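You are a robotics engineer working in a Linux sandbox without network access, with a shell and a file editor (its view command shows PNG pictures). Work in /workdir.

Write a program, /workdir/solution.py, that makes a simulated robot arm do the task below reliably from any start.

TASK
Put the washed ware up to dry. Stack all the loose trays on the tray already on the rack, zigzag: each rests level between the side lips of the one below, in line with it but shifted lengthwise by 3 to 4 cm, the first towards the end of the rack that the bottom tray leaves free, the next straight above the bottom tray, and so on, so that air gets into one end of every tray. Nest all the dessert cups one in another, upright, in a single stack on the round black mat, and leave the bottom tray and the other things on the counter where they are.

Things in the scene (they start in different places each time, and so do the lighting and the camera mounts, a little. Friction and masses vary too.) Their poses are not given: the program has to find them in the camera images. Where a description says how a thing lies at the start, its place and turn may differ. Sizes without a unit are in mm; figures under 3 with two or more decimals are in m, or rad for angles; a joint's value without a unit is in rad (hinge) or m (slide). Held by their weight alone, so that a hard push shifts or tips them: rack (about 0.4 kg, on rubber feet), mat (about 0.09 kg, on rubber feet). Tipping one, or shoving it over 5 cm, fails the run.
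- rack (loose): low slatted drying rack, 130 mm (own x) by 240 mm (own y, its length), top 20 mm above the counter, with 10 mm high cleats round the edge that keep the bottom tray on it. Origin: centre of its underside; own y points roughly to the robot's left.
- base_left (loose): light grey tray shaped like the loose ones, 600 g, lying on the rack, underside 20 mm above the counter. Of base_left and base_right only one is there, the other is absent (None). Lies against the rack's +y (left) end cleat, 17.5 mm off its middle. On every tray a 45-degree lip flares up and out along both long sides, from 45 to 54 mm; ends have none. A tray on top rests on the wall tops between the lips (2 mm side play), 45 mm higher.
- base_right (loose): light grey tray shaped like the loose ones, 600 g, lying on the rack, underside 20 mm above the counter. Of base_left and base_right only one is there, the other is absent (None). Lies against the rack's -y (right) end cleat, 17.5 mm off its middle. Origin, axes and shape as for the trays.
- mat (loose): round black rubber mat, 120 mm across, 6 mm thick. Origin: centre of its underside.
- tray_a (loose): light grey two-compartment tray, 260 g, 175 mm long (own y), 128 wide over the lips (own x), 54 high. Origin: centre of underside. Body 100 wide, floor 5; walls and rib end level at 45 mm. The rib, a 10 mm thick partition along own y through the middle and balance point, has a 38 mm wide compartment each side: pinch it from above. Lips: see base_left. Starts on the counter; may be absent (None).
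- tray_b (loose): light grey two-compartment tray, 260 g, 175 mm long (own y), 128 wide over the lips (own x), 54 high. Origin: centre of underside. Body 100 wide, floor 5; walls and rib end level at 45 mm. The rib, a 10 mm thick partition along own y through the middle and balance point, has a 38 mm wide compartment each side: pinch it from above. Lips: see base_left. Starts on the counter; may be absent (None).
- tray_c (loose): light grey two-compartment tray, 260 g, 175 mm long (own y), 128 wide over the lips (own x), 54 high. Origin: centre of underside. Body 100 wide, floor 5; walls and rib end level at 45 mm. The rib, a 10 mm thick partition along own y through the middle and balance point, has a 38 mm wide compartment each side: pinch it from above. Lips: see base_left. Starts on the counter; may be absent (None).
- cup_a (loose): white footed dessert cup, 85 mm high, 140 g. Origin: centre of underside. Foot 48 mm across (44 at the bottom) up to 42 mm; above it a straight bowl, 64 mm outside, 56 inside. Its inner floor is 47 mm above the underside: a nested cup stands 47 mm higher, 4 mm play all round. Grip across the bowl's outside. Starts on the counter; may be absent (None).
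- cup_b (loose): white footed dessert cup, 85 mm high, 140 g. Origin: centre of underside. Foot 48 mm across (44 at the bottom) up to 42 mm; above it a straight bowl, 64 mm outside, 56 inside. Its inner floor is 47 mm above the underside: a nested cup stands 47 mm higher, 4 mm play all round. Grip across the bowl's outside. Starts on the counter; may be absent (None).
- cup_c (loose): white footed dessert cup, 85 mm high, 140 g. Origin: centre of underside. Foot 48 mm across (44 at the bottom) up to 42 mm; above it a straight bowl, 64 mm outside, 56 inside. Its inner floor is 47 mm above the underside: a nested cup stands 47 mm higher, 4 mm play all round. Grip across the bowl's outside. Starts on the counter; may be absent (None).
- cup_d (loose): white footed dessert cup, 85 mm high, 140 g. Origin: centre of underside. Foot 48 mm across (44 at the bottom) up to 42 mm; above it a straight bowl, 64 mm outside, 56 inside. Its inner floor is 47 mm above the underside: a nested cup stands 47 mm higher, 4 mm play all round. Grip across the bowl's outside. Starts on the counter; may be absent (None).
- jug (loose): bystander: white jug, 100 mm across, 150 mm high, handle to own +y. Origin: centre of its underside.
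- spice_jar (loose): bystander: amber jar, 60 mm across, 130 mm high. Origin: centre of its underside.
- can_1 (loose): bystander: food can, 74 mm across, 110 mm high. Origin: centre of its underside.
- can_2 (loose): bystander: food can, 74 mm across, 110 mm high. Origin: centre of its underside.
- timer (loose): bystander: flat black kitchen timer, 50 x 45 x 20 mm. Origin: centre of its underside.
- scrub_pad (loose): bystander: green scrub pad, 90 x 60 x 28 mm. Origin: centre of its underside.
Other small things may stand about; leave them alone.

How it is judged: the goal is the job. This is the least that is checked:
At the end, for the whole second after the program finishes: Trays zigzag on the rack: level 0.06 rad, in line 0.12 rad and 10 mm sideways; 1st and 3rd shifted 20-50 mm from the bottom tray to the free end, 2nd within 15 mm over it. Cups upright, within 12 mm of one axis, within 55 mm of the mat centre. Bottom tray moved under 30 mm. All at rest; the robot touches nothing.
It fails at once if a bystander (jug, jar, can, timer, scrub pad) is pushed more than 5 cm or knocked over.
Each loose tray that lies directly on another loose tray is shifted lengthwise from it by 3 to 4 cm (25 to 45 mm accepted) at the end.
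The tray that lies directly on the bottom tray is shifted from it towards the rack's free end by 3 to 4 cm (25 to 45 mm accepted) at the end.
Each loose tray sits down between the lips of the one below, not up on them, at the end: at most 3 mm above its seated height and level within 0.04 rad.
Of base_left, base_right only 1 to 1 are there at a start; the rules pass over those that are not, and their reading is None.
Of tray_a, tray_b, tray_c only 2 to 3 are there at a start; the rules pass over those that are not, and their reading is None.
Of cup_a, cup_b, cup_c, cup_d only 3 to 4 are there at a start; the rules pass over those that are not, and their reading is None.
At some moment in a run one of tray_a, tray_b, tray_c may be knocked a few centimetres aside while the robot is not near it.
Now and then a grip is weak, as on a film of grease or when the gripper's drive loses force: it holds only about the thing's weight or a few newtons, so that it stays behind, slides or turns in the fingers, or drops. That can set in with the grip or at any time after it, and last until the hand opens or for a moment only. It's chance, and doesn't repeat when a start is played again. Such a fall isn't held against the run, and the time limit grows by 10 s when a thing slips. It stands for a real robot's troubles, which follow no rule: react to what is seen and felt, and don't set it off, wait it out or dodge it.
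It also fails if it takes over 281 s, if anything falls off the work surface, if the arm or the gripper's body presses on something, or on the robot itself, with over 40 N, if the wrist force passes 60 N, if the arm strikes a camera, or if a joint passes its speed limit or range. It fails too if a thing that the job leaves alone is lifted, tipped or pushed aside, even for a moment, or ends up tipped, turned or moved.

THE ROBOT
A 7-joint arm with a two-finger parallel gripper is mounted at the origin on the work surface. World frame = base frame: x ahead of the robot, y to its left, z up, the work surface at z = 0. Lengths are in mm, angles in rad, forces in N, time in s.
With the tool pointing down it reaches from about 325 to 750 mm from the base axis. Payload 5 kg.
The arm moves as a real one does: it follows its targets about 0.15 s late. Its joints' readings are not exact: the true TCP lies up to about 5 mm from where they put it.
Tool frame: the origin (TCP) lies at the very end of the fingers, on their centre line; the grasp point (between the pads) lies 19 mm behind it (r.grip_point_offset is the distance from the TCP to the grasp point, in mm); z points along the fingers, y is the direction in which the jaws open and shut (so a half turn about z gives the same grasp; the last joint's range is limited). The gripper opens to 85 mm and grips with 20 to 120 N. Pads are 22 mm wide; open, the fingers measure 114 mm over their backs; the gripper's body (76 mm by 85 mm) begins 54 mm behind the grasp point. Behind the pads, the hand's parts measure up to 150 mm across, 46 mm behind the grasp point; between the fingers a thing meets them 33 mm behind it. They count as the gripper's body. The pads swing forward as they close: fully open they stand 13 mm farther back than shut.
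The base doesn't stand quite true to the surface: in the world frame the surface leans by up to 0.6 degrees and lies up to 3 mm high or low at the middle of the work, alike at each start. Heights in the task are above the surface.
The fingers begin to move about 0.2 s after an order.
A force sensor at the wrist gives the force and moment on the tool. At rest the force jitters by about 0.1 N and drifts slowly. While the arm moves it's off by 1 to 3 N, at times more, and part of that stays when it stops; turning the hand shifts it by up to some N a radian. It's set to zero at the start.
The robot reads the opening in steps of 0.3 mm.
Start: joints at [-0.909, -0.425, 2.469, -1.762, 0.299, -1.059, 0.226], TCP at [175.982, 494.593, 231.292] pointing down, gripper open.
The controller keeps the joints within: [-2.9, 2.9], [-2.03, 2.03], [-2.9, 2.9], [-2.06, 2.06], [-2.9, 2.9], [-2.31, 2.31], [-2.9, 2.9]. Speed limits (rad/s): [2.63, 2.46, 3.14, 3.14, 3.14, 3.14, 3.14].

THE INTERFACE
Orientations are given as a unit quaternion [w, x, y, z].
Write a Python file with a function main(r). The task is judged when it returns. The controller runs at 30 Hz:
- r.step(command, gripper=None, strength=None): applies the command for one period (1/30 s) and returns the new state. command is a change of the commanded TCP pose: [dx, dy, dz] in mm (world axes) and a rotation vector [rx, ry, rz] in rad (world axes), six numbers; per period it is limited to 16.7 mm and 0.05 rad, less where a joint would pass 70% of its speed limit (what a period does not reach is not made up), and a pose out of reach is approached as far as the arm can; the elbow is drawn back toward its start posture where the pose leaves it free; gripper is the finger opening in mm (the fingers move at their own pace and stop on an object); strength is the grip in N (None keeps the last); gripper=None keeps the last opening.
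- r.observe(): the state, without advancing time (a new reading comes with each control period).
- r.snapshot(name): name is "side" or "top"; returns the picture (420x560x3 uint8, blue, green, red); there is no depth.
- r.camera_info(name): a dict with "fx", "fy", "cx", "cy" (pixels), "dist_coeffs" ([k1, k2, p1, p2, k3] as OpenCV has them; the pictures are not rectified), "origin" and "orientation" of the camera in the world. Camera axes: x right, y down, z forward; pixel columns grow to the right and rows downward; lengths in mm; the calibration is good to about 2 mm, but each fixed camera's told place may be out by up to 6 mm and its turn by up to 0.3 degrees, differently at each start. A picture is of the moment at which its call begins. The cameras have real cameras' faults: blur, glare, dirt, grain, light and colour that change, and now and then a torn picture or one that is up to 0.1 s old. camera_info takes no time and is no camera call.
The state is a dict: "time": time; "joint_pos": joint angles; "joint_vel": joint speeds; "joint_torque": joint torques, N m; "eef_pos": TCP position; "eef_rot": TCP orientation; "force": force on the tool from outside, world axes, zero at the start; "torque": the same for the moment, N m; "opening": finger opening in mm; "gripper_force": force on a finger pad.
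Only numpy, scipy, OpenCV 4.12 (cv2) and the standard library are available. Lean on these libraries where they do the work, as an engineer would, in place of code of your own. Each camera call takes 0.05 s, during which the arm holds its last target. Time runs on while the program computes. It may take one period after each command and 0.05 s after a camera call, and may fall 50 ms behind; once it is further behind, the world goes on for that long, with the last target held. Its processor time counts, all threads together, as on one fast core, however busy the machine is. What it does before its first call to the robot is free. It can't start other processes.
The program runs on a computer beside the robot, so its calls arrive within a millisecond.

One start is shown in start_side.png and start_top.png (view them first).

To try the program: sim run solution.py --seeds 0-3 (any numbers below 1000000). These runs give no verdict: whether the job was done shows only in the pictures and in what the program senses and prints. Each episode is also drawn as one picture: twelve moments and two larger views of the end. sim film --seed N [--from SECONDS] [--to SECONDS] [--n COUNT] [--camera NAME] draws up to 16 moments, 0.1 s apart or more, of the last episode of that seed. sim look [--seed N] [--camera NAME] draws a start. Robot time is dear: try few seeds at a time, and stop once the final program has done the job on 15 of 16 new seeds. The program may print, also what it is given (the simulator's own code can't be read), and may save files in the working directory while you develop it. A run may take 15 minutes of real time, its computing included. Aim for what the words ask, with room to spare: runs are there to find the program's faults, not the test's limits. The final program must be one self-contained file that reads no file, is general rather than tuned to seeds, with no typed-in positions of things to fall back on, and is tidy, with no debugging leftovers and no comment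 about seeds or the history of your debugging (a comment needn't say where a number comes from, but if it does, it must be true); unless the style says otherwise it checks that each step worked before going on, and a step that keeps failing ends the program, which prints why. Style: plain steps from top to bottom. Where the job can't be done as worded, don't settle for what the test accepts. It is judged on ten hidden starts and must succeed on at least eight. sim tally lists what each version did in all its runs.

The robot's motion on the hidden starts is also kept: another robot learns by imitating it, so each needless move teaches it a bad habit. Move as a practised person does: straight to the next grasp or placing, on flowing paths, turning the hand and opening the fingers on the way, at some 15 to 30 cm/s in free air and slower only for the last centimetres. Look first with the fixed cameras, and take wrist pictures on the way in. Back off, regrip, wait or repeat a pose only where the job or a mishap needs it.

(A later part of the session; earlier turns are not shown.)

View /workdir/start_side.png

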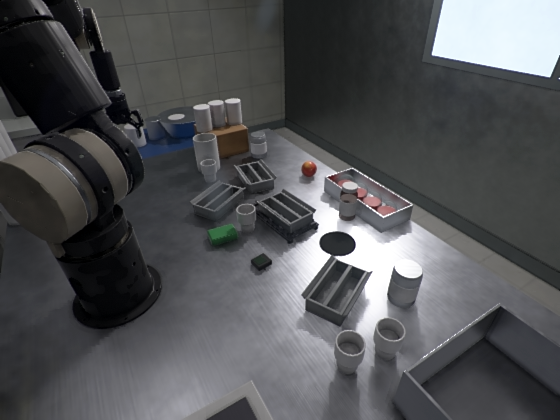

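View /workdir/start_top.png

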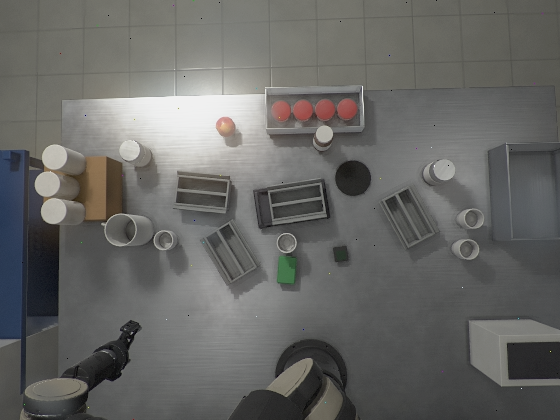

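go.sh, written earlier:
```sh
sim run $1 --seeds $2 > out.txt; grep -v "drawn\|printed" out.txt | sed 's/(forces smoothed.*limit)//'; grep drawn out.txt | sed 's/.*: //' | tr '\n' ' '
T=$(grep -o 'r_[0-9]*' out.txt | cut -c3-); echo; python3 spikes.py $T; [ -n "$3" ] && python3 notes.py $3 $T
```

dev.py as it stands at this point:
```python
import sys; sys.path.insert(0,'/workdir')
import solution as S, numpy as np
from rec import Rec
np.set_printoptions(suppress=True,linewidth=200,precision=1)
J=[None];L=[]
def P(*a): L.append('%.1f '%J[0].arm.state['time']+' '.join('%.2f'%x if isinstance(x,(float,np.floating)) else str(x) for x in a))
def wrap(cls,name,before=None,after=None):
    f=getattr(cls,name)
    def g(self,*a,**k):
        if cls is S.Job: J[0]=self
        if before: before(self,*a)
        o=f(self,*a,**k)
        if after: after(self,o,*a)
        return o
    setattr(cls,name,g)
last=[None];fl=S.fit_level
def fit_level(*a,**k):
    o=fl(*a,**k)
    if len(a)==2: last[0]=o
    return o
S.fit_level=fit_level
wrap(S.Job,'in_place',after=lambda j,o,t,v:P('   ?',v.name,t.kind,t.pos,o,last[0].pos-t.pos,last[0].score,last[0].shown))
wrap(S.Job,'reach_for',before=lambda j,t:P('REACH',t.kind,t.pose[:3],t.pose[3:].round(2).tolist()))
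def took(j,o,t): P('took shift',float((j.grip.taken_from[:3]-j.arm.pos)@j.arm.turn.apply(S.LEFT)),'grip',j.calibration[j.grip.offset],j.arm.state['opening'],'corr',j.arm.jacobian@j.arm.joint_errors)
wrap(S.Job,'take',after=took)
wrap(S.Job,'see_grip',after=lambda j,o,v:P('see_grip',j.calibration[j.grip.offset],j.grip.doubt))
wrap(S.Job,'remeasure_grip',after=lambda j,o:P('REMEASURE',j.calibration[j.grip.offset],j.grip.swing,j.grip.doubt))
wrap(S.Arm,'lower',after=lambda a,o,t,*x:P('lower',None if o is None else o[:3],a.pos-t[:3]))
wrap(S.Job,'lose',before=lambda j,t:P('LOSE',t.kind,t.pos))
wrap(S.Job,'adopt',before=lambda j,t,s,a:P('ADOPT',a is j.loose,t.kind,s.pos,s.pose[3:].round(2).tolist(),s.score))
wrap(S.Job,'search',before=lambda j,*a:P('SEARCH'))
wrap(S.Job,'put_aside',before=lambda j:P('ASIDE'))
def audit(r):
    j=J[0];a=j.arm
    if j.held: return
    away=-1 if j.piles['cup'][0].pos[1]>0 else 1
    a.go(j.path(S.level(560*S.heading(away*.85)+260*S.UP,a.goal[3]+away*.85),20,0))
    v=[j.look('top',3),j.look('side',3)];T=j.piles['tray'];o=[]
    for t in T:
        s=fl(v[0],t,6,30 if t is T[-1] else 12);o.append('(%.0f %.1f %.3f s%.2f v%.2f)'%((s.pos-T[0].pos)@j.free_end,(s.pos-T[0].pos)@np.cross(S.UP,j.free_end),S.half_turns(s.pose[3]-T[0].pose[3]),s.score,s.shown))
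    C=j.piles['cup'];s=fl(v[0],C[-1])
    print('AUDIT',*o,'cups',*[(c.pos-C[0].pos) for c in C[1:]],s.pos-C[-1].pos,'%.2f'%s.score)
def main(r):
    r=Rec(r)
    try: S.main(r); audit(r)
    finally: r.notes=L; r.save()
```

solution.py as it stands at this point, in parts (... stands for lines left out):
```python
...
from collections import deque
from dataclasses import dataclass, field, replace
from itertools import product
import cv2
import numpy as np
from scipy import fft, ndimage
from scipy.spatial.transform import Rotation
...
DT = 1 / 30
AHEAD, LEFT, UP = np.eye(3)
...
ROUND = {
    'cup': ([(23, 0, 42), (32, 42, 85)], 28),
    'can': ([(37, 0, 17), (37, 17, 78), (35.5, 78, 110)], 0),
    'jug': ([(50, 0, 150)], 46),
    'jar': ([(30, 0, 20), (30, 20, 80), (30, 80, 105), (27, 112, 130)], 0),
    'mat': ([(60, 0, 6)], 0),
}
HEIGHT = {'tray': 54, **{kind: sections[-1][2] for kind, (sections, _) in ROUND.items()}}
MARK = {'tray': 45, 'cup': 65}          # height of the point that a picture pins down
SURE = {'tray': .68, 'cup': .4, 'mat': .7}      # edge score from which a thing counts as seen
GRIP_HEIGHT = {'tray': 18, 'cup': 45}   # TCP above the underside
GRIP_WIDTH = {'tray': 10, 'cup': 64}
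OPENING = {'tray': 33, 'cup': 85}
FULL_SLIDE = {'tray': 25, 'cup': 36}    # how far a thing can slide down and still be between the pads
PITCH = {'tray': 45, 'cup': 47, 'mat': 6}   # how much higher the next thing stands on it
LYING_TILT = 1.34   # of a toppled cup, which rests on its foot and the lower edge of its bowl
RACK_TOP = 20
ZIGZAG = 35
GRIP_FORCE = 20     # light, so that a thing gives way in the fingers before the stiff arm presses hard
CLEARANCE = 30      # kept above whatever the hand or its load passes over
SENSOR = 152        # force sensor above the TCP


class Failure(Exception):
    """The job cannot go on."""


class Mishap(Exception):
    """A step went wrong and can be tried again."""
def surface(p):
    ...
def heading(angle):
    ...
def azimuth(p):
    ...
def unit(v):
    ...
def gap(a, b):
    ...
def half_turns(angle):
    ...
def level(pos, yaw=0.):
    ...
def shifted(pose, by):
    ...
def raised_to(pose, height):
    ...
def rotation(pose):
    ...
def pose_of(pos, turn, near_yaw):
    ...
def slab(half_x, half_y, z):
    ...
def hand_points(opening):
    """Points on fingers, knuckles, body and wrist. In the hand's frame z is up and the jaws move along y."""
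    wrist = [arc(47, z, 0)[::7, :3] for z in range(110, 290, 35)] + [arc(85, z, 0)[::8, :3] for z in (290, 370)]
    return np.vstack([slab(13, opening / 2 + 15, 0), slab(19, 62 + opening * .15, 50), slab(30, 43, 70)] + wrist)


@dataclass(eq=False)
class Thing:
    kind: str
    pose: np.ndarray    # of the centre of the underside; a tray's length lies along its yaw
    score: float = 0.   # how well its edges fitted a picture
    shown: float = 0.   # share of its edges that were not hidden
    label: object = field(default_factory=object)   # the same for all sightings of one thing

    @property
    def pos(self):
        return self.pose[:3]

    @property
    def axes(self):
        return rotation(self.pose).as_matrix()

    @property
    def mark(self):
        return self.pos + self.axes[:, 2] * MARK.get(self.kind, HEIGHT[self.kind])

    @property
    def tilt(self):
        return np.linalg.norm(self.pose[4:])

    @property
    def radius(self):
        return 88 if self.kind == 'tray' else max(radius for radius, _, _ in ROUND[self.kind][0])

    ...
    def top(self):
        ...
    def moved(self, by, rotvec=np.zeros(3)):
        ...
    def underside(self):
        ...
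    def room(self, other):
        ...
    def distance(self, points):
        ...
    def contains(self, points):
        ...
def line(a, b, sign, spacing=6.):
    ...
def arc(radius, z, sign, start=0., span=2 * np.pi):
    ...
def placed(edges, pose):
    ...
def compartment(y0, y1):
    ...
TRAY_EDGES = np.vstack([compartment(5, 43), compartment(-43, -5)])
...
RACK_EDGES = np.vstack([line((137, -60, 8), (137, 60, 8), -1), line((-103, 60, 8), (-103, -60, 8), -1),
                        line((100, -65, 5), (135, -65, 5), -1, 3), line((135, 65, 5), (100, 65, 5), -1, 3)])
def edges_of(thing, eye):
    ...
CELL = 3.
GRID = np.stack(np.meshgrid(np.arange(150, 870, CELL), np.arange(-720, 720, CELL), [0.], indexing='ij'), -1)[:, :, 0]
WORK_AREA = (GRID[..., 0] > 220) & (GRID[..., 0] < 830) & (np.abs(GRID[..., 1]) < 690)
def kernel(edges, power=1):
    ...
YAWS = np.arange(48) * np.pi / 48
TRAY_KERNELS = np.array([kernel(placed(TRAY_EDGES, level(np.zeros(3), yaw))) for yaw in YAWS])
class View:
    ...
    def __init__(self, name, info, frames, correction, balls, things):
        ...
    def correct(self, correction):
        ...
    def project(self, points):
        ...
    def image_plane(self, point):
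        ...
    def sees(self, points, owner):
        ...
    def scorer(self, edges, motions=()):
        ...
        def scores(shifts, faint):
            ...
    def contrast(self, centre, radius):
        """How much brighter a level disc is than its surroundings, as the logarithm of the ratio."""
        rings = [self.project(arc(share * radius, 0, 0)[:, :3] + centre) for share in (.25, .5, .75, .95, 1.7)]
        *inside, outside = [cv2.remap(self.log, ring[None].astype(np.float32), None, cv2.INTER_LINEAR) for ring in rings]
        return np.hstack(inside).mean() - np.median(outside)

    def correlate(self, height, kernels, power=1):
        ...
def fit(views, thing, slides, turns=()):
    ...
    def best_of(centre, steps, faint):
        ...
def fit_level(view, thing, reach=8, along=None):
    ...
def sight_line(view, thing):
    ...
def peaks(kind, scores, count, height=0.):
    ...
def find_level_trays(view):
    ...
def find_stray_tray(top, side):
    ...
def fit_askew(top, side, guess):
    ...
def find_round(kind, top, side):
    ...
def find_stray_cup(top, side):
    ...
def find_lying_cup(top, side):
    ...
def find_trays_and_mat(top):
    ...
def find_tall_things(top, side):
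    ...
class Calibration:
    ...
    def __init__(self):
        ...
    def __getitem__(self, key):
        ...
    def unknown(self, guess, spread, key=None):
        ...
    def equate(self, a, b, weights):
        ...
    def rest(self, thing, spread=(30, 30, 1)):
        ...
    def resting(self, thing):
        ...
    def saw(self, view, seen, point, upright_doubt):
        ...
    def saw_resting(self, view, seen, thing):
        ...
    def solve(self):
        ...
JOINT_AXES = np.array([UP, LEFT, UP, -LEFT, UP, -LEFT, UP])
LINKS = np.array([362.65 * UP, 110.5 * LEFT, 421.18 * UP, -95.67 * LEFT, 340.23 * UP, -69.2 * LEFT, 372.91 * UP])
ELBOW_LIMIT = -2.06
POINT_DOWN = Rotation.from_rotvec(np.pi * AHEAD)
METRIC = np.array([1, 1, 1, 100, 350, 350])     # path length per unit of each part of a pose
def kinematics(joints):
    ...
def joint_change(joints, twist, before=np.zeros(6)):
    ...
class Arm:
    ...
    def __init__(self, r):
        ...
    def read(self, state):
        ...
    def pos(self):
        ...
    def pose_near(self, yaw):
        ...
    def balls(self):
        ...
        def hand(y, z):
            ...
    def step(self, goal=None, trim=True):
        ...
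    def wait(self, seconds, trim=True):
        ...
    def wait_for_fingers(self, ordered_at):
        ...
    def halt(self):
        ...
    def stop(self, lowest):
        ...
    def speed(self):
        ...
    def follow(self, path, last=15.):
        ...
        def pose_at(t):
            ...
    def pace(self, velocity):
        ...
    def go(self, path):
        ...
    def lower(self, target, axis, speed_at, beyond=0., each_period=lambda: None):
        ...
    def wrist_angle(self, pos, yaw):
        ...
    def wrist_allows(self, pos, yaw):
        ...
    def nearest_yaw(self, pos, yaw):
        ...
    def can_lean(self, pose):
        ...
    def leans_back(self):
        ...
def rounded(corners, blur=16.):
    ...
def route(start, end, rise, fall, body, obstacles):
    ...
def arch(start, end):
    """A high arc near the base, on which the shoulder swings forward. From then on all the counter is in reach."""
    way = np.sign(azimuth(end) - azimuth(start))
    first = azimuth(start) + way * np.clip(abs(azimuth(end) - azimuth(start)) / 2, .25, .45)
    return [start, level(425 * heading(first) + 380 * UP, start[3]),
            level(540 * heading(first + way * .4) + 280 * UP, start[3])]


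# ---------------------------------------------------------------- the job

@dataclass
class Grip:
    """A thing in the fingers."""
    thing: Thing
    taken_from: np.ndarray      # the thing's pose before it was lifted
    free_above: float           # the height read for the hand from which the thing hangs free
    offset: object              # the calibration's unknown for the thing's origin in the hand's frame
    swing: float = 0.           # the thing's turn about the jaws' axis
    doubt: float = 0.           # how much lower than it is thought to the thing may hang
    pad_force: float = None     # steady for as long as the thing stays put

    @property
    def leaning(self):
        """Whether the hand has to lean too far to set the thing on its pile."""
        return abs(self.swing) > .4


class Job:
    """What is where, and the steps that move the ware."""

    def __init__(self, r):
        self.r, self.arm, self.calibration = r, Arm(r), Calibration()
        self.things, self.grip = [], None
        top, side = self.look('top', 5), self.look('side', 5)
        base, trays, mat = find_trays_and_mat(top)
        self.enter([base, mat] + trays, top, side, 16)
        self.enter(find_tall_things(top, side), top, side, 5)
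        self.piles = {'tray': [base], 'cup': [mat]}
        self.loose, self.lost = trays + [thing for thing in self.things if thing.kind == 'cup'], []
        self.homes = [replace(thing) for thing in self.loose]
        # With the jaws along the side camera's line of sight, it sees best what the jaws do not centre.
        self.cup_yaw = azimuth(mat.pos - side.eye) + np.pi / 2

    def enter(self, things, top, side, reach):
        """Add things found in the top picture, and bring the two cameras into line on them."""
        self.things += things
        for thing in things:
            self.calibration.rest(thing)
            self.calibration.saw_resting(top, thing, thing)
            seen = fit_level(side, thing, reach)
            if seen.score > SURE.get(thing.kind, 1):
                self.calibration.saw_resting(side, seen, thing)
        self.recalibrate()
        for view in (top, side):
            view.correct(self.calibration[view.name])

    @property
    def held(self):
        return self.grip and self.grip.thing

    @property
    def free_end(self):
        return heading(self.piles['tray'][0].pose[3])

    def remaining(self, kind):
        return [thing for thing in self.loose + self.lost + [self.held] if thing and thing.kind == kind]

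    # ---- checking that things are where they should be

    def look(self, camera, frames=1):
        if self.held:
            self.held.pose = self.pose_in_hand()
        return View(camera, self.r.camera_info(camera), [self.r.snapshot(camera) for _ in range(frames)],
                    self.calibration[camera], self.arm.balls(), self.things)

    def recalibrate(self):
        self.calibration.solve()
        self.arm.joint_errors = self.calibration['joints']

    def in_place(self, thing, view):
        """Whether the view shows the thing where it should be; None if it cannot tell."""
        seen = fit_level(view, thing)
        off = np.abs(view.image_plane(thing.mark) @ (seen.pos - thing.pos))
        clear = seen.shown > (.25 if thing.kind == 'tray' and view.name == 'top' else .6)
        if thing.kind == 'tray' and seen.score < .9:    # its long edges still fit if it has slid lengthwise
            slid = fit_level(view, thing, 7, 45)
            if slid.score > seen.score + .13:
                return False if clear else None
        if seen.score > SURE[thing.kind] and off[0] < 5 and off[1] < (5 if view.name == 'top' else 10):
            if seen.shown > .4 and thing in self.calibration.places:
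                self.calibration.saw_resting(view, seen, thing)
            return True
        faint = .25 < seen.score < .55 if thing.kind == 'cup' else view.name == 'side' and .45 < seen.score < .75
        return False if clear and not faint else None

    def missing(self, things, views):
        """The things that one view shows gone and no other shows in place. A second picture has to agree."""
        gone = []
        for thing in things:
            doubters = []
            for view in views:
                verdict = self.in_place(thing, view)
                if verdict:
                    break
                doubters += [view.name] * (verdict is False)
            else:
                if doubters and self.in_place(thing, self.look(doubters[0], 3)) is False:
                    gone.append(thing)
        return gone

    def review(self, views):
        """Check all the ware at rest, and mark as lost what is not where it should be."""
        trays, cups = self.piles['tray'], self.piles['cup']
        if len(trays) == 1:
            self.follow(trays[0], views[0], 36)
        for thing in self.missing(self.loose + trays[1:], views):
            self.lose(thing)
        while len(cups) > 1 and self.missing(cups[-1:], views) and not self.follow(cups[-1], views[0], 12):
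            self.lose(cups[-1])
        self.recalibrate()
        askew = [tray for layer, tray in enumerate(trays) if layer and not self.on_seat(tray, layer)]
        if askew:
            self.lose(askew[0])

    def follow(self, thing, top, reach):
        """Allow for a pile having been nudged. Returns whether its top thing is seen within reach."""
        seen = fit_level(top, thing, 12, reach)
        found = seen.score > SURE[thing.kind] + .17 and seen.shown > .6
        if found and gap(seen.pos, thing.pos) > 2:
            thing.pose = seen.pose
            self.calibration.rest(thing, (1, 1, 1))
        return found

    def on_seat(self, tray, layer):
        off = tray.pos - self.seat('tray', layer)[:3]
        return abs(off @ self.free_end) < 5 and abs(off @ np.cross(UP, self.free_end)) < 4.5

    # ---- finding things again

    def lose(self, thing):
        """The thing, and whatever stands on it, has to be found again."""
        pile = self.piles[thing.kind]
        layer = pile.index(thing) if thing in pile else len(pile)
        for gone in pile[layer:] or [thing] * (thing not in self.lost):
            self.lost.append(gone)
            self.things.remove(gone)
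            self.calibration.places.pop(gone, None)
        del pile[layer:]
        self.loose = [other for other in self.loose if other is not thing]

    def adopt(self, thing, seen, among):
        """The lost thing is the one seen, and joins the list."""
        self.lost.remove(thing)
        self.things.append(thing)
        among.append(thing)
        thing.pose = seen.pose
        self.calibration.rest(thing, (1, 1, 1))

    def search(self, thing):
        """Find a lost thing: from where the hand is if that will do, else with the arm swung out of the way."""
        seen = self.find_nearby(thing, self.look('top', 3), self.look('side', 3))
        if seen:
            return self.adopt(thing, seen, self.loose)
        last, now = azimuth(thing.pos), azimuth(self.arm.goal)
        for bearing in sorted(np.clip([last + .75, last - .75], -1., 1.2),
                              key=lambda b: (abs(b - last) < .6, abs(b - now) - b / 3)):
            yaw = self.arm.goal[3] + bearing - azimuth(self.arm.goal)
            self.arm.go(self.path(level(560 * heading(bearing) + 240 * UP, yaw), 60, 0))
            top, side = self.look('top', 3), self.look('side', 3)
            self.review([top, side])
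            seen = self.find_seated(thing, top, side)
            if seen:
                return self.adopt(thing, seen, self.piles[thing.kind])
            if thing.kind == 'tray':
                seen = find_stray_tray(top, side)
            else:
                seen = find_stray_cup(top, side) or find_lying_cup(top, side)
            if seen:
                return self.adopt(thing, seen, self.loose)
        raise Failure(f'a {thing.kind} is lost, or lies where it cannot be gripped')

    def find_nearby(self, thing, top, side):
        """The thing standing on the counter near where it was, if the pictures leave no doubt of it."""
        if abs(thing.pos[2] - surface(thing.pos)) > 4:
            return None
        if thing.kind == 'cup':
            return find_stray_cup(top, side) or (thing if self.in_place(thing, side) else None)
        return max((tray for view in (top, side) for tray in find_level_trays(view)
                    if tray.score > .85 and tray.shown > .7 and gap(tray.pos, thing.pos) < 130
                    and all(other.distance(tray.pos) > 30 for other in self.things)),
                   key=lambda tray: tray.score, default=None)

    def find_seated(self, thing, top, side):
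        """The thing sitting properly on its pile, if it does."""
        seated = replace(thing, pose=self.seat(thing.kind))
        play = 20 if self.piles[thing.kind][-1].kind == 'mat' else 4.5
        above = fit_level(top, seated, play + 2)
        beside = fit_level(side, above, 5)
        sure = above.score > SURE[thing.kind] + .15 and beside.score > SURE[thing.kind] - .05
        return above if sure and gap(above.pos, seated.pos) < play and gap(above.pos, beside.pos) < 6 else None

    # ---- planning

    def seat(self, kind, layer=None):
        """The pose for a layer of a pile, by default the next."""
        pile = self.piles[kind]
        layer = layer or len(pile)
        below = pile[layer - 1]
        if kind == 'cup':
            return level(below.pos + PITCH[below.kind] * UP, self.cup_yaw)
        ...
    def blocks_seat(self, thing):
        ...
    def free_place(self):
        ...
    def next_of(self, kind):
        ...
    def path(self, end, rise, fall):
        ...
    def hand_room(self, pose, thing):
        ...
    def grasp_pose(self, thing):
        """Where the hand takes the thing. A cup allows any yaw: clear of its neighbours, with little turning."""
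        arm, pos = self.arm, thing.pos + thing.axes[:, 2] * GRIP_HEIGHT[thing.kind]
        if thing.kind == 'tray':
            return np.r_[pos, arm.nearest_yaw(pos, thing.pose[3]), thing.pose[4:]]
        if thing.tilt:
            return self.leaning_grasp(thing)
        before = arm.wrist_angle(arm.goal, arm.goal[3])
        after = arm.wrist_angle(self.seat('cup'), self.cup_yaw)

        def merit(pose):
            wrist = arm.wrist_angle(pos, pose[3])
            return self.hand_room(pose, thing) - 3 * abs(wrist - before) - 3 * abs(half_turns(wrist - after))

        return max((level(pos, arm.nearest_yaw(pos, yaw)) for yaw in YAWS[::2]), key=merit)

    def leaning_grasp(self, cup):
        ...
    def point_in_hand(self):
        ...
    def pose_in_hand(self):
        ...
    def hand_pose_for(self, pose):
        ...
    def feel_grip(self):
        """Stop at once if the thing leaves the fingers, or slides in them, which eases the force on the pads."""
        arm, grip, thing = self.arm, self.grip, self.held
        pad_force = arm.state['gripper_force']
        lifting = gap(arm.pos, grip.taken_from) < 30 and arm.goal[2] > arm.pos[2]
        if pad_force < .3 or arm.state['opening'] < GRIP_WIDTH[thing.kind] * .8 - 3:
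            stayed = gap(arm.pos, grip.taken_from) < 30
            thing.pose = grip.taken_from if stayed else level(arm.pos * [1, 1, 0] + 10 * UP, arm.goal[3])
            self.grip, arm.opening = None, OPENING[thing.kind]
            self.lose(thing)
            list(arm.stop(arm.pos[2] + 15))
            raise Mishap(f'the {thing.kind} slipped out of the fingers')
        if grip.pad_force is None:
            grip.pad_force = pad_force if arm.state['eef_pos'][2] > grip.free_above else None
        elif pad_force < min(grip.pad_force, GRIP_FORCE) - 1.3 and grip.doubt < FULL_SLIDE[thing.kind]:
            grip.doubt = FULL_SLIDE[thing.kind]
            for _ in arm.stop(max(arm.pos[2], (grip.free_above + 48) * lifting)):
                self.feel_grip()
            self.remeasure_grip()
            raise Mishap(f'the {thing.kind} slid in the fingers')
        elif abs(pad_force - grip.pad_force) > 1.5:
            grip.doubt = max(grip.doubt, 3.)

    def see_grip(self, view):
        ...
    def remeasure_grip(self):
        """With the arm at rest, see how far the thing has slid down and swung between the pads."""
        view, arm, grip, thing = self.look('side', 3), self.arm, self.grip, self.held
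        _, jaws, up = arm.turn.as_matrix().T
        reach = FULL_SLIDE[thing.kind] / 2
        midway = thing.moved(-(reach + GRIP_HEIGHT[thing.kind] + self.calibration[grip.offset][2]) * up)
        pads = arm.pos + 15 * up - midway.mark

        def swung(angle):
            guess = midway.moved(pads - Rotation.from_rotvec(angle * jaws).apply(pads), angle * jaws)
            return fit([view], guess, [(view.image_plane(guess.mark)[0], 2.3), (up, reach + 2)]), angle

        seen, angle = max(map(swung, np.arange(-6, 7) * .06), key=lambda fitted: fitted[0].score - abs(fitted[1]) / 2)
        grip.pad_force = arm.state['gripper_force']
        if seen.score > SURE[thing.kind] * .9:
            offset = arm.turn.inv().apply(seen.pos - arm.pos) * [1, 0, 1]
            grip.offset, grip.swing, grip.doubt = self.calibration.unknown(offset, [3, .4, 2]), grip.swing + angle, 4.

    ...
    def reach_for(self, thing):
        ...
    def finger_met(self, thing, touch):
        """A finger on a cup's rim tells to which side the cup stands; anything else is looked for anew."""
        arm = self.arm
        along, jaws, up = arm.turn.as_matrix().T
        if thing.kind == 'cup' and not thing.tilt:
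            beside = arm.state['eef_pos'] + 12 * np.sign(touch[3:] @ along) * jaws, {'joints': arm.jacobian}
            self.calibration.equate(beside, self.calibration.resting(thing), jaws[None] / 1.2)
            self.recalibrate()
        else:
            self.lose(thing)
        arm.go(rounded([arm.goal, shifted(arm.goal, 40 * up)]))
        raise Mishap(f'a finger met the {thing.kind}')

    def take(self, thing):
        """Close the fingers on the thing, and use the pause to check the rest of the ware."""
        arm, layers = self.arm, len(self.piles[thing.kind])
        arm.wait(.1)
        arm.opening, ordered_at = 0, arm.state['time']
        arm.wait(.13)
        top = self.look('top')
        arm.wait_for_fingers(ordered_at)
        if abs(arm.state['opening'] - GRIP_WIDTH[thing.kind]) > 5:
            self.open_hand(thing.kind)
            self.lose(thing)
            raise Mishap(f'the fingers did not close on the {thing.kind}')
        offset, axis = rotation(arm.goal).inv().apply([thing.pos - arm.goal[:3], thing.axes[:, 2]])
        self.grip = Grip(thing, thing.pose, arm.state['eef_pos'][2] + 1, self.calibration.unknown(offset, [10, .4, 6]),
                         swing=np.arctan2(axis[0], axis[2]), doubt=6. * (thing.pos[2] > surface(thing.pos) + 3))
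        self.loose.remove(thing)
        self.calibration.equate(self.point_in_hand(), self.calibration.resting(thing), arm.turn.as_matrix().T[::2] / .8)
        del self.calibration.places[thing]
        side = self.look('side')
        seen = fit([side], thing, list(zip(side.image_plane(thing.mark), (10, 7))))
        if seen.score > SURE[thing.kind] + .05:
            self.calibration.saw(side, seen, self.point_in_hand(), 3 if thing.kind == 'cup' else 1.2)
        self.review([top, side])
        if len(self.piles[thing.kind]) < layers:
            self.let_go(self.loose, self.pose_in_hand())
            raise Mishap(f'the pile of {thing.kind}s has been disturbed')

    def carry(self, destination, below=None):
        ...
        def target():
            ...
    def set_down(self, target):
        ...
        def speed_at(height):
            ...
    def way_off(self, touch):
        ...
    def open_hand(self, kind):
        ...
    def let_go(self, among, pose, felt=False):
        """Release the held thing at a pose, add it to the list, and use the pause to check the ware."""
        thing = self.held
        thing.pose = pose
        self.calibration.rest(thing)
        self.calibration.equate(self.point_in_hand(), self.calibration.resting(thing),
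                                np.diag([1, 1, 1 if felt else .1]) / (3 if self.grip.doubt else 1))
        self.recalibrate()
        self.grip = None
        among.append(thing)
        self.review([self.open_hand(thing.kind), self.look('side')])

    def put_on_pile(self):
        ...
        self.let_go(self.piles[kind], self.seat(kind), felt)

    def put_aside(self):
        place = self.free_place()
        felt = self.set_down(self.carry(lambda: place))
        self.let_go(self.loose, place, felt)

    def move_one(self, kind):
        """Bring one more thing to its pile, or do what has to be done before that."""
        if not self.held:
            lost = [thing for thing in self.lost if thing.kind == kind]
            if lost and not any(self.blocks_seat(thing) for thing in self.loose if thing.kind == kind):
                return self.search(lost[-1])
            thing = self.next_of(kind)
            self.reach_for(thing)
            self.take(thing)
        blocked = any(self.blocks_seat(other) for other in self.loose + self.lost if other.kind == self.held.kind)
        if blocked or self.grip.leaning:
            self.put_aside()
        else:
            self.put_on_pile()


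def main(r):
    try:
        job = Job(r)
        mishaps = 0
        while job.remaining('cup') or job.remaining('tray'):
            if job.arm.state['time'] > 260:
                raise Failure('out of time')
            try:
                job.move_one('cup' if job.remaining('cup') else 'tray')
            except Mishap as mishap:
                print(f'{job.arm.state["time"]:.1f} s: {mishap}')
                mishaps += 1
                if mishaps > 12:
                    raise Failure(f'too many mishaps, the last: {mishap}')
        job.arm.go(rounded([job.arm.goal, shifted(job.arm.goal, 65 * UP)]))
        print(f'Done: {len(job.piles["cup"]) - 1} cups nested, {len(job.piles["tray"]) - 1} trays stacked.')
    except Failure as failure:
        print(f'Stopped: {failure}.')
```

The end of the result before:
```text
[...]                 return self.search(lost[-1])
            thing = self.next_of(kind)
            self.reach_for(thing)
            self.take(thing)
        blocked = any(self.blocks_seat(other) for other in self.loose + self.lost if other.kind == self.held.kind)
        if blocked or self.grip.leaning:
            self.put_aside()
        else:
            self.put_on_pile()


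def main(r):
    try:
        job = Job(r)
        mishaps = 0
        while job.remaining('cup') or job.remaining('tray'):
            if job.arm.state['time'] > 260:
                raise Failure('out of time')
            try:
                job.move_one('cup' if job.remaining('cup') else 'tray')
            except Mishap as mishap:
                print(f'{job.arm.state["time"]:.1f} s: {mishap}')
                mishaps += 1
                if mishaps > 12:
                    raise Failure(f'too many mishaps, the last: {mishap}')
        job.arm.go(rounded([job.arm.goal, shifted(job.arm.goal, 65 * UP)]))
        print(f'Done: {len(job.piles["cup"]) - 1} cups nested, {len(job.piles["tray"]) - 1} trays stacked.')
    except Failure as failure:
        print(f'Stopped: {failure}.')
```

```bash
cd /workdir && python3 - <<'E'
s=open('solution.py').read()
def rep(a,b,n=1):
    global s
    assert s.count(a)==n,(a,s.count(a)); s=s.replace(a,b)
def between(a,b,new):
    global s
    i=s.index(a);j=s.index(b,i) if b else len(s);s=s[:i]+new+s[j:]
rep('''    @property
    def radius(self):''','''    @property
    def lying(self):
        return self.tilt > 1

    @property
    def on_counter(self):
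        return abs(self.pos[2] - surface(self.pos)) < 3.5

    @property
    def radius(self):''')
rep("        if thing.tilt:\n","        if thing.lying:\n")
rep("thing.kind == 'cup' and not thing.tilt:","thing.kind == 'cup' and not thing.lying:")
rep("doubt=6. * (thing.pos[2] > surface(thing.pos) + 3))","doubt=0. if thing.on_counter else 6.)")
rep("        if abs(thing.pos[2] - surface(thing.pos)) > 4:\n","        if not thing.on_counter:\n")
rep("        *inside, outside = [cv2.remap(self.log, ring[None].astype(np.float32), None, cv2.INTER_LINEAR) for ring in rings]",
    "        *inside, outside = [cv2.remap(self.log, np.float32([ring]), None, cv2.INTER_LINEAR) for ring in rings]")
between("    def review(self","    def on_seat(",'''    def review(self, top, side):
        """Check all the ware at rest. What has moved is found again in the same pictures, or else marked as lost."""
        trays, cups = self.piles['tray'], self.piles['cup']
        for thing in self.missing(self.loose + trays[1:], [top, side]):
            self.lose(thing)
            self.find_nearby(thing, top, side)
        while len(cups) > 1 and self.missing(cups[-1:], [top, side]) and not self.track(cups[-1], top, 12):
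            self.lose(cups[-1])
        if len(trays) == 1 and not self.lost:
            self.track(trays[0], top, 36)
        self.recalibrate()
        askew = [tray for layer, tray in enumerate(trays) if layer and not self.on_seat(tray, layer)]
        if askew:
            self.lose(askew[0])

    def track(self, thing, top, reach):
        """Allow for a pile having been nudged. Returns whether its top thing is seen within reach."""
        seen = fit_level(top, thing, 12, reach)
        found = seen.score > SURE[thing.kind] + .17 and seen.shown > .6
        if found and gap(seen.pos, thing.pos) > 2:
            thing.pose = seen.pose
            self.calibration.rest(thing, (1, 1, 1))
        return found

''')
rep("self.review([top, side])\n        if len(self.piles","self.review(top, side)\n        if len(self.piles")
rep("self.review([self.open_hand(thing.kind), self.look('side')])","self.review(self.open_hand(thing.kind), self.look('side'))")
between("    def adopt(self","    # ---- planning",'''    def adopt(self, thing, seen, among):
        """If something was seen, it is the lost thing, which joins the list. Returns whether that is so."""
        if seen:
            self.lost.remove(thing)
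            self.things.append(thing)
            among.append(thing)
            thing.pose = seen.pose
            self.calibration.rest(thing, (1, 1, 1))
        return bool(seen)

    def search(self, thing):
        """Find a lost thing: from where the hand is if that will do, else with the arm swung out of the way."""
        if thing.on_counter and self.find_nearby(thing, self.look('top', 3), self.look('side', 3)):
            return
        last, now = azimuth(thing.pos), azimuth(self.arm.goal)
        for bearing in sorted(np.clip([last + .75, last - .75], -1., 1.2),
                              key=lambda b: (abs(b - last) < .6, abs(b - now) - b / 3)):
            yaw = self.arm.goal[3] + bearing - azimuth(self.arm.goal)
            self.arm.go(self.path(level(560 * heading(bearing) + 240 * UP, yaw), 60, 0))
            top, side = self.look('top', 3), self.look('side', 3)
            found = self.find_seated(thing, top, side) or self.find_anywhere(thing, top, side)
            self.review(top, side)
            if found:
                return
        raise Failure(f'a {thing.kind} is lost, or lies where it cannot be gripped')

    def find_nearby(self, thing, top, side):
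        """Whether the lost thing stands on the counter near where it stood, beyond doubt."""
        if not thing.on_counter:
            return False
        if thing.kind == 'cup':
            seen = find_stray_cup(top, side) or (thing if self.in_place(thing, side) else None)
        else:
            seen = next((tray for view in (top, side) for tray in find_level_trays(view)
                         if tray.score > .85 and tray.shown > .7 and gap(tray.pos, thing.pos) < 130
                         and all(other.distance(tray.pos) > 30 for other in self.things)), None)
        return self.adopt(thing, seen, self.loose)

    def find_seated(self, thing, top, side):
        """Whether the lost thing sits properly on its pile after all."""
        pile, seated = self.piles[thing.kind], replace(thing, pose=self.seat(thing.kind))
        play = 20 if pile[-1].kind == 'mat' else 4.5
        above = fit_level(top, seated, play + 2)
        beside = fit_level(side, above, 5)
        sure = above.score > SURE[thing.kind] + .15 and beside.score > SURE[thing.kind] - .05
        proper = gap(above.pos, seated.pos) < play and gap(above.pos, beside.pos) < 6
        return sure and proper and self.adopt(thing, above, pile)

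    def find_anywhere(self, thing, top, side):
        """Whether the lost thing is seen anywhere, in a pose in which it can be gripped."""
        if thing.kind == 'tray':
            return self.adopt(thing, find_stray_tray(top, side), self.loose)
        return self.adopt(thing, find_stray_cup(top, side) or find_lying_cup(top, side), self.loose)

''')
rep("midway = thing.moved(-(reach + GRIP_HEIGHT[thing.kind] + self.calibration[grip.offset][2]) * up)","midway = thing.moved(-reach * up)")
rep("# how much lower than it is thought to the thing may hang","# how much lower the thing may hang than the offset says")
rep('''            stayed = gap(arm.pos, grip.taken_from) < 30
            thing.pose = grip.taken_from if stayed else level(arm.pos * [1, 1, 0] + 10 * UP, arm.goal[3])
''','''            fallen = level([*arm.pos[:2], surface(arm.pos) + 10], arm.goal[3])      # perhaps on top of something
            thing.pose = grip.taken_from if at_source else fallen
''')
rep("        lifting = gap(arm.pos, grip.taken_from) < 30 and arm.goal[2] > arm.pos[2]\n","        at_source = gap(arm.pos, grip.taken_from) < 30\n")
rep('''            for _ in arm.stop(max(arm.pos[2], (grip.free_above + 48) * lifting)):
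''','''            lifting = at_source and arm.goal[2] > arm.pos[2]    # finish the lift, in case the thing stays behind
            for _ in arm.stop(grip.free_above + 48 if lifting else arm.pos[2]):
''')
between("    def move_one(self",None,'''    def move_one(self, kind):
        """Bring one more thing to its pile, or do what has to be done before that."""
        if not self.held:
            lost = [thing for thing in self.lost if thing.kind == kind]
            if lost and not any(self.blocks_seat(thing) for thing in self.loose if thing.kind == kind):
                self.search(lost[-1])
                return
            thing = self.next_of(kind)
            self.reach_for(thing)
            self.take(thing)
        if self.grip.leaning or any(self.blocks_seat(other) for other in self.loose + self.lost if other.kind == kind):
            self.put_aside()
        else:
            self.put_on_pile()

    def pile_up(self, kind):
        """Move things of a kind until all are on their pile, going on after a mishap from how things then stand."""
        mishaps = 0
        while self.remaining(kind):
            if self.arm.state['time'] > TIME_LIMIT:
                raise Failure('out of time')
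            try:
                self.move_one(kind)
            except Mishap as mishap:
                print(f'{self.arm.state["time"]:.1f} s: {mishap}')
                mishaps += 1
                if mishaps > 8:
                    raise Failure(f'too many mishaps, the last: {mishap}') from mishap

    def withdraw(self):
        self.arm.go(rounded([self.arm.goal, shifted(self.arm.goal, 65 * UP)]))


def main(r):
    try:
        job = Job(r)
        while job.remaining('cup') or job.remaining('tray'):    # a second round only if a tray upsets the cups
            job.pile_up('cup')
            job.pile_up('tray')
        job.withdraw()
        print(f'Done: {len(job.piles["cup"]) - 1} cups nested, {len(job.piles["tray"]) - 1} trays stacked.')
    except Failure as failure:
        print(f'Stopped: {failure}.')
''')
rep("SENSOR = 152        # force sensor above the TCP\n","SENSOR = 152        # force sensor above the TCP\nTIME_LIMIT = 265    # no move is begun after this\n")
open('solution.py','w').write(s)
d=open('dev.py').read()
d=d.replace("before=lambda j,t,s,a:P('ADOPT'","before=lambda j,t,s,a:s and P('ADOPT'")
open('dev.py','w').write(d)
E
sed -i 's/j.review(v)/j.review(*v)/' off.py off2.py; python3 -m pyflakes solution.py 2>&1 | head; awk 'length>120{print NR": "length}' solution.py; sed -n 1,45p solution.py; OMP_NUM_THREADS=1 python3 surr.py 2>&1 | tail -3
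rm -f data/r_*.p[0-9]*; bash go.sh dev.py 20-23 bad | grep -v "lower None\|took\|REACH"
```

```text
"""Nest the dessert cups on the mat, then stack the trays zigzag on the rack.

Things are found by fitting their edges to the two cameras' pictures. Every sighting and every grip also goes into one
least-squares estimate of the cameras' and joints' errors, so the aim improves as the job goes on.

Units are mm, rad, N and s. A pose is (x, y, z, yaw, tilt about x, tilt about y).
"""
from collections import deque
from dataclasses import dataclass, field, replace
from itertools import product

import cv2
import numpy as np
from scipy import fft, ndimage
from scipy.spatial.transform import Rotation

cv2.setNumThreads(1)

DT = 1 / 30
AHEAD, LEFT, UP = np.eye(3)

# Round things: (radius, bottom, top) of each section, and the radius of the bore.
ROUND = {
    'cup': ([(23, 0, 42), (32, 42, 85)], 28),
    'can': ([(37, 0, 17), (37, 17, 78), (35.5, 78, 110)], 0),
    'jug': ([(50, 0, 150)], 46),
    'jar': ([(30, 0, 20), (30, 20, 80), (30, 80, 105), (27, 112, 130)], 0),
    'mat': ([(60, 0, 6)], 0),
}
HEIGHT = {'tray': 54, **{kind: sections[-1][2] for kind, (sections, _) in ROUND.items()}}
MARK = {'tray': 45, 'cup': 65}          # height of the point that a picture pins down
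SURE = {'tray': .68, 'cup': .4, 'mat': .7}      # edge score from which a thing counts as seen
GRIP_HEIGHT = {'tray': 18, 'cup': 45}   # TCP above the underside
GRIP_WIDTH = {'tray': 10, 'cup': 64}
OPENING = {'tray': 33, 'cup': 85}
FULL_SLIDE = {'tray': 25, 'cup': 36}    # how far a thing can slide down and still be between the pads
PITCH = {'tray': 45, 'cup': 47, 'mat': 6}   # how much higher the next thing stands on it
LYING_TILT = 1.34   # of a toppled cup, which rests on its foot and the lower edge of its bowl
RACK_TOP = 20
ZIGZAG = 35
GRIP_FORCE = 20     # light, so that a thing gives way in the fingers before the stiff arm presses hard
CLEARANCE = 30      # kept above whatever the hand or its load passes over
SENSOR = 152        # force sensor above the TCP
TIME_LIMIT = 265    # no move is begun after this

    raise self._value
AttributeError: property 'held' of 'Job' object has no setter
seed 20: ran (57.94 s, 1.07 s of it while the program computed)
  peaks : {'wrist_N': 21.78, 'joint_speed': 0.67}
    25.8 s: the cup slipped out of the fingers
    Done: 3 cups nested, 2 trays stacked.
    AUDIT (0 0.0 0.000 s0.00 v0.00) (37 0.5 -0.007 s0.99 v0.21) (-1 -1.2 -0.004 s0.97 v1.00) cups [-0.6 -0.8  6.4] [ 0.1 -1.1 53.4] [  0.7  -1.5 100.6] [ 0.2 -0.2  0. ] 0.74
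    saved data/r_139006
seed 21: ran (63.72 s, 1.05 s of it while the program computed)
  peaks : {'wrist_N': 36.49, 'joint_speed': 0.67}
    Done: 4 cups nested, 2 trays stacked.
    AUDIT (0 0.0 0.000 s0.00 v0.00) (32 -0.4 -0.006 s0.98 v0.24) (-5 -1.2 -0.004 s0.98 v1.00) cups [1.  1.2 5.9] [ 0.5  1.5 53. ] [ -2.5   2.3 100. ] [ -2.4   1.9 146.8] [-0.6  2.8  0. ] 0.75
    saved data/r_138736
seed 22: ran (72.21 s, 1.04 s of it while the program computed)
  peaks : {'wrist_N': 32.17, 'joint_speed': 0.67}
    Done: 4 cups nested, 3 trays stacked.
    AUDIT (0 0.0 0.000 s0.00 v0.00) (34 -0.5 0.000 s0.00 v0.00) (-0 -1.2 0.006 s0.99 v0.24) (34 -1.7 -0.004 s0.98 v1.00) cups [-0.6  1.6  5.8] [-0.7  3.1 52.5] [-0.7  2.8 99.8] [ -1.6   3.1 147.2] [-0.1 -0.2  0. ] 0.78
    saved data/r_136088
seed 23: ran (76.79 s, 1.61 s of it while the program computed)
  peaks : {'wrist_N': 21.87, 'joint_speed': 0.67}
    42.8 s: the pile of trays has been disturbed
    Done: 3 cups nested, 3 trays stacked.
    AUDIT (0 0.0 0.000 s0.00 v0.00) (35 0.2 0.000 s0.00 v0.00) (-2 -0.2 -0.014 s0.99 v0.24) (35 0.4 -0.004 s0.98 v1.00) cups [-3.8 -0.7  6.2] [-3.9 -1.8 53.4] [ -2.4  -2.6 100.9] [ 0.2 -0.4  0. ] 0.78
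    saved data/r_135284
4 run
/workdir/pics/film_103_20.png /workdir/pics/film_103_21.png /workdir/pics/film_103_22.png /workdir/pics/film_103_23.png 
139006: 7.8:15N/0.64(v5) 10.9:17N/0.69(v3) 15.4:28N/0.74(v1) 19.3:16N/0.91(v4) 24.6:19N/0.69(v7) 28.4:19N/0.67(v4) 38.4:13N/0.60(v1) 42.1:28N/0.79(v8) 47.8:12N/0.52(v4) 51.5:6N/0.17(v2) 
138736: 7.3:20N/0.61(v3) 12.0:27N/0.69(v4) 15.7:25N/0.59(v2) 19.2:26N/0.49(v5) 23.3:19N/0.50(v4) 27.3:22N/0.45(v5) 33.0:12N/0.33(v4) 38.9:38N/0.25(v5) 43.3:3N/0.27(v1) 47.5:5N/0.34(v3) 52.4:8N/0.67(v3) 57.0:2N/0.39(v4) 
136088: 7.8:18N/0.52(v3) 11.0:32N/0.73(v4) 14.8:16N/0.65(v4) 18.7:34N/0.86(v5) 23.2:24N/0.68(v2) 27.5:22N/0.34(v5) 33.6:17N/0.59(v3) 39.4:16N/0.38(v4) 44.0:4N/0.37(v3) 48.9:3N/0.25(v1) 57.0:3N/0.41(v1) 61.6:10N/0.41(v1) 65.8:4N/0.25(v1) 
135284: 7.8:14N/0.38(v4) 12.5:19N/0.93(v6) 17.1:24N/0.66(v2) 21.0:14N/0.58(v4) 25.4:23N/0.83(v2) 34.0:7N/0.42(v4) 38.1:6N/0.39(v4) 50.3:6N/0.23(v1) 53.5:24N/0.64(v7) 61.3:8N/0.31(v5) 66.1:11N/0.26(v2) 70.2:2N/0.47(v4) 
139006 24.9 z48 op 62.034 62.327999999999996 [21.4 21.4 22.8 18.5  8.9  5.2  4.3  4.1  3.8  3.5  3.1  2.7  2.2  2.3  3.2  0. ] [ 8.5  7.3 -0.8 -1.6 -0.8 -0.6 -0.9 -1.  -1.  -1.4 -1.3 -1.5]
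139006 40.2 z211 op 9.701999999999998 9.701999999999998 [21.4 21.4 21.4 21.  19.3 22.  22.  22.  22.  22.  22.  22.  22.  22.  22.  22. ] [-1.6 -0.9 -1.4 -1.5 -1.3 -2.1 -2.7 -2.  -2.5 -3.7 -2.7 -3.3]
== 139006
9.5 see_grip [ -1.    0.  -45.4] 0.00
10.9 lower [-2.3  1.  14.5] [ 0.3 -0.2  1.3]
17.2 see_grip [  1.9   0.  -44.4] 0.00
19.3 lower [-2.8  1.7 17.4] [ 0.1 -0.2  0.6]
25.3 LOSE cup [518.  316.9   1.1]
25.8 SEARCH
25.8 ADOPT True cup [518.  316.9   1.1] [0.0, 0.0, 0.0] 0.72
31.6 see_grip [  2.9  -0.2 -44.4] 0.00
33.7 lower [-0.4 -0.3  3.7] [-0.1 -0.   0.3]
40.8 see_grip [ -0.2  -0.  -18.2] 3.00
42.1 lower [-2.7  0.2 11.2] [0.1 0.2 3.5]
49.8 see_grip [  0.6   0.1 -18.5] 0.00
51.3 lower [-1.5 -0.   5.8] [ 0.  -0.   0.8]
== 138736
10.4 see_grip [  0.5  -0.  -44.4] 0.00
12.0 lower [-3.  -0.4 20.8] [-0.  -0.1 -0.2]
17.1 see_grip [ -0.2   0.  -45.1] 0.00
19.2 lower [-1.7 -0.3 21. ] [0.1 0.  0.5]
25.2 see_grip [ -1.1   0.  -45.2] 0.00
27.3 lower [-0.2  0.7 12.1] [0.1 0.1 0.3]
36.6 see_grip [ -0.5   0.  -45.3] 0.00
39.0 lower [-0.7  0.6 20.8] [ 0.1  0.2 -1. ]
43.3    ? top tray [ 614.  -354.1    2.4] False [ 3.7 -5.7 -0. ] 0.20 1.00
43.3    ? side tray [ 614.  -354.1    2.4] False [-5.5 -2.6 -0. ] 0.14 1.00
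43.3    ? top tray [ 614.  -354.1    2.4] False [ 3.7 -6.  -0. ] 0.20 1.00
43.3 LOSE tray [ 614.  -354.1    2.4]
43.3 ADOPT True tray [ 655.2 -371.1    2.7] [2.41, 0.0, 0.0] 0.97
46.0 see_grip [  2.3   0.2 -17.3] 0.00
47.5 lower [-1.1  0.8  5.8] [0.1 0.  1.1]
55.2 see_grip [ -0.6  -0.1 -18.3] 0.00
57.0 lower [-0.   0.4  3.1] [ 0.2  0.1 -0.2]
== 136088
9.5 see_grip [  0.6  -0.  -45. ] 0.00
11.0 lower [-0.8  3.1 19.7] [0.1 0.3 0.1]
16.5 see_grip [ -0.1  -0.1 -45.7] 0.00
18.7 lower [-1.   2.8 25.2] [ 0.1  0.  -0.3]
25.5 see_grip [  2.1   0.1 -44.6] 0.00
27.5 lower [-0.5  1.2 17. ] [ 0.1 -0.2  1.2]
37.5 see_grip [ -0.1   0.  -44.9] 0.00
39.4 lower [-0.3  0.8 10.3] [ 0.2 -0.1  1.2]
47.2 see_grip [  0.5  -0.  -17.4] 0.00
48.8 lower [-0.9  0.6  5.8] [0.2 0.1 0.5]
55.2 see_grip [ -0.4  -0.1 -18.1] 0.00
56.9 lower [-1.1 -0.2  5.5] [-0.  -0.1  0.2]
64.0 see_grip [  0.2  -0.  -18.2] 0.00
65.6 lower [-1.1 -0.3  6.6] [ 0.  -0.1  0.5]
== 135284
11.1 see_grip [ -0.8  -0.  -44.8] 0.00
12.6 lower [-3.6 -0.1 18.9] [0.  0.2 0.9]
19.1 see_grip [ -1.8  -0.  -44.7] 0.00
21.0 lower [-1.8 -0.8 14.8] [ 0.1 -0.1  1.1]
27.5 see_grip [  1.5   0.  -44.5] 0.00
29.5 lower [ 0.  -0.4  4.4] [ 0.1 -0.   1.4]
36.4 see_grip [ -0.7   0.1 -18.1] 0.00
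38.2 lower [-1.1 -0.3  6.2] [ 0.1  0.  -0. ]
42.5    ? top tray [576.6  16.1  66.9] False [1.4 5.5 0. ] 0.62 1.00
42.5    ? side tray [576.6  16.1  66.9] False [1.8 2.4 0. ] 0.59 0.72
42.5    ? top tray [576.6  16.1  66.9] False [1.4 5.5 0. ] 0.60 1.00
42.5 LOSE tray [576.6  16.1  66.9]
42.8 SEARCH
45.4 ADOPT True tray [572.2 -31.3  68.1] [1.45, 0.0, 0.0] 0.97
51.3 see_grip [ -0.5  -0.  -18.7] 6.00
53.5 lower [-1.9  0.1  9.2] [0.1 0.  0.1]
59.8 see_grip [ -0.3  -0.1 -17.6] 0.00
61.3 lower [-1.2 -0.6  7.4] [0.4 0.1 1.5]
68.8 see_grip [ -0.8  -0.1 -17.8] 0.00
70.2 lower [-0.2  0.5  3.8] [ 0.1 -0.   1.3]
```

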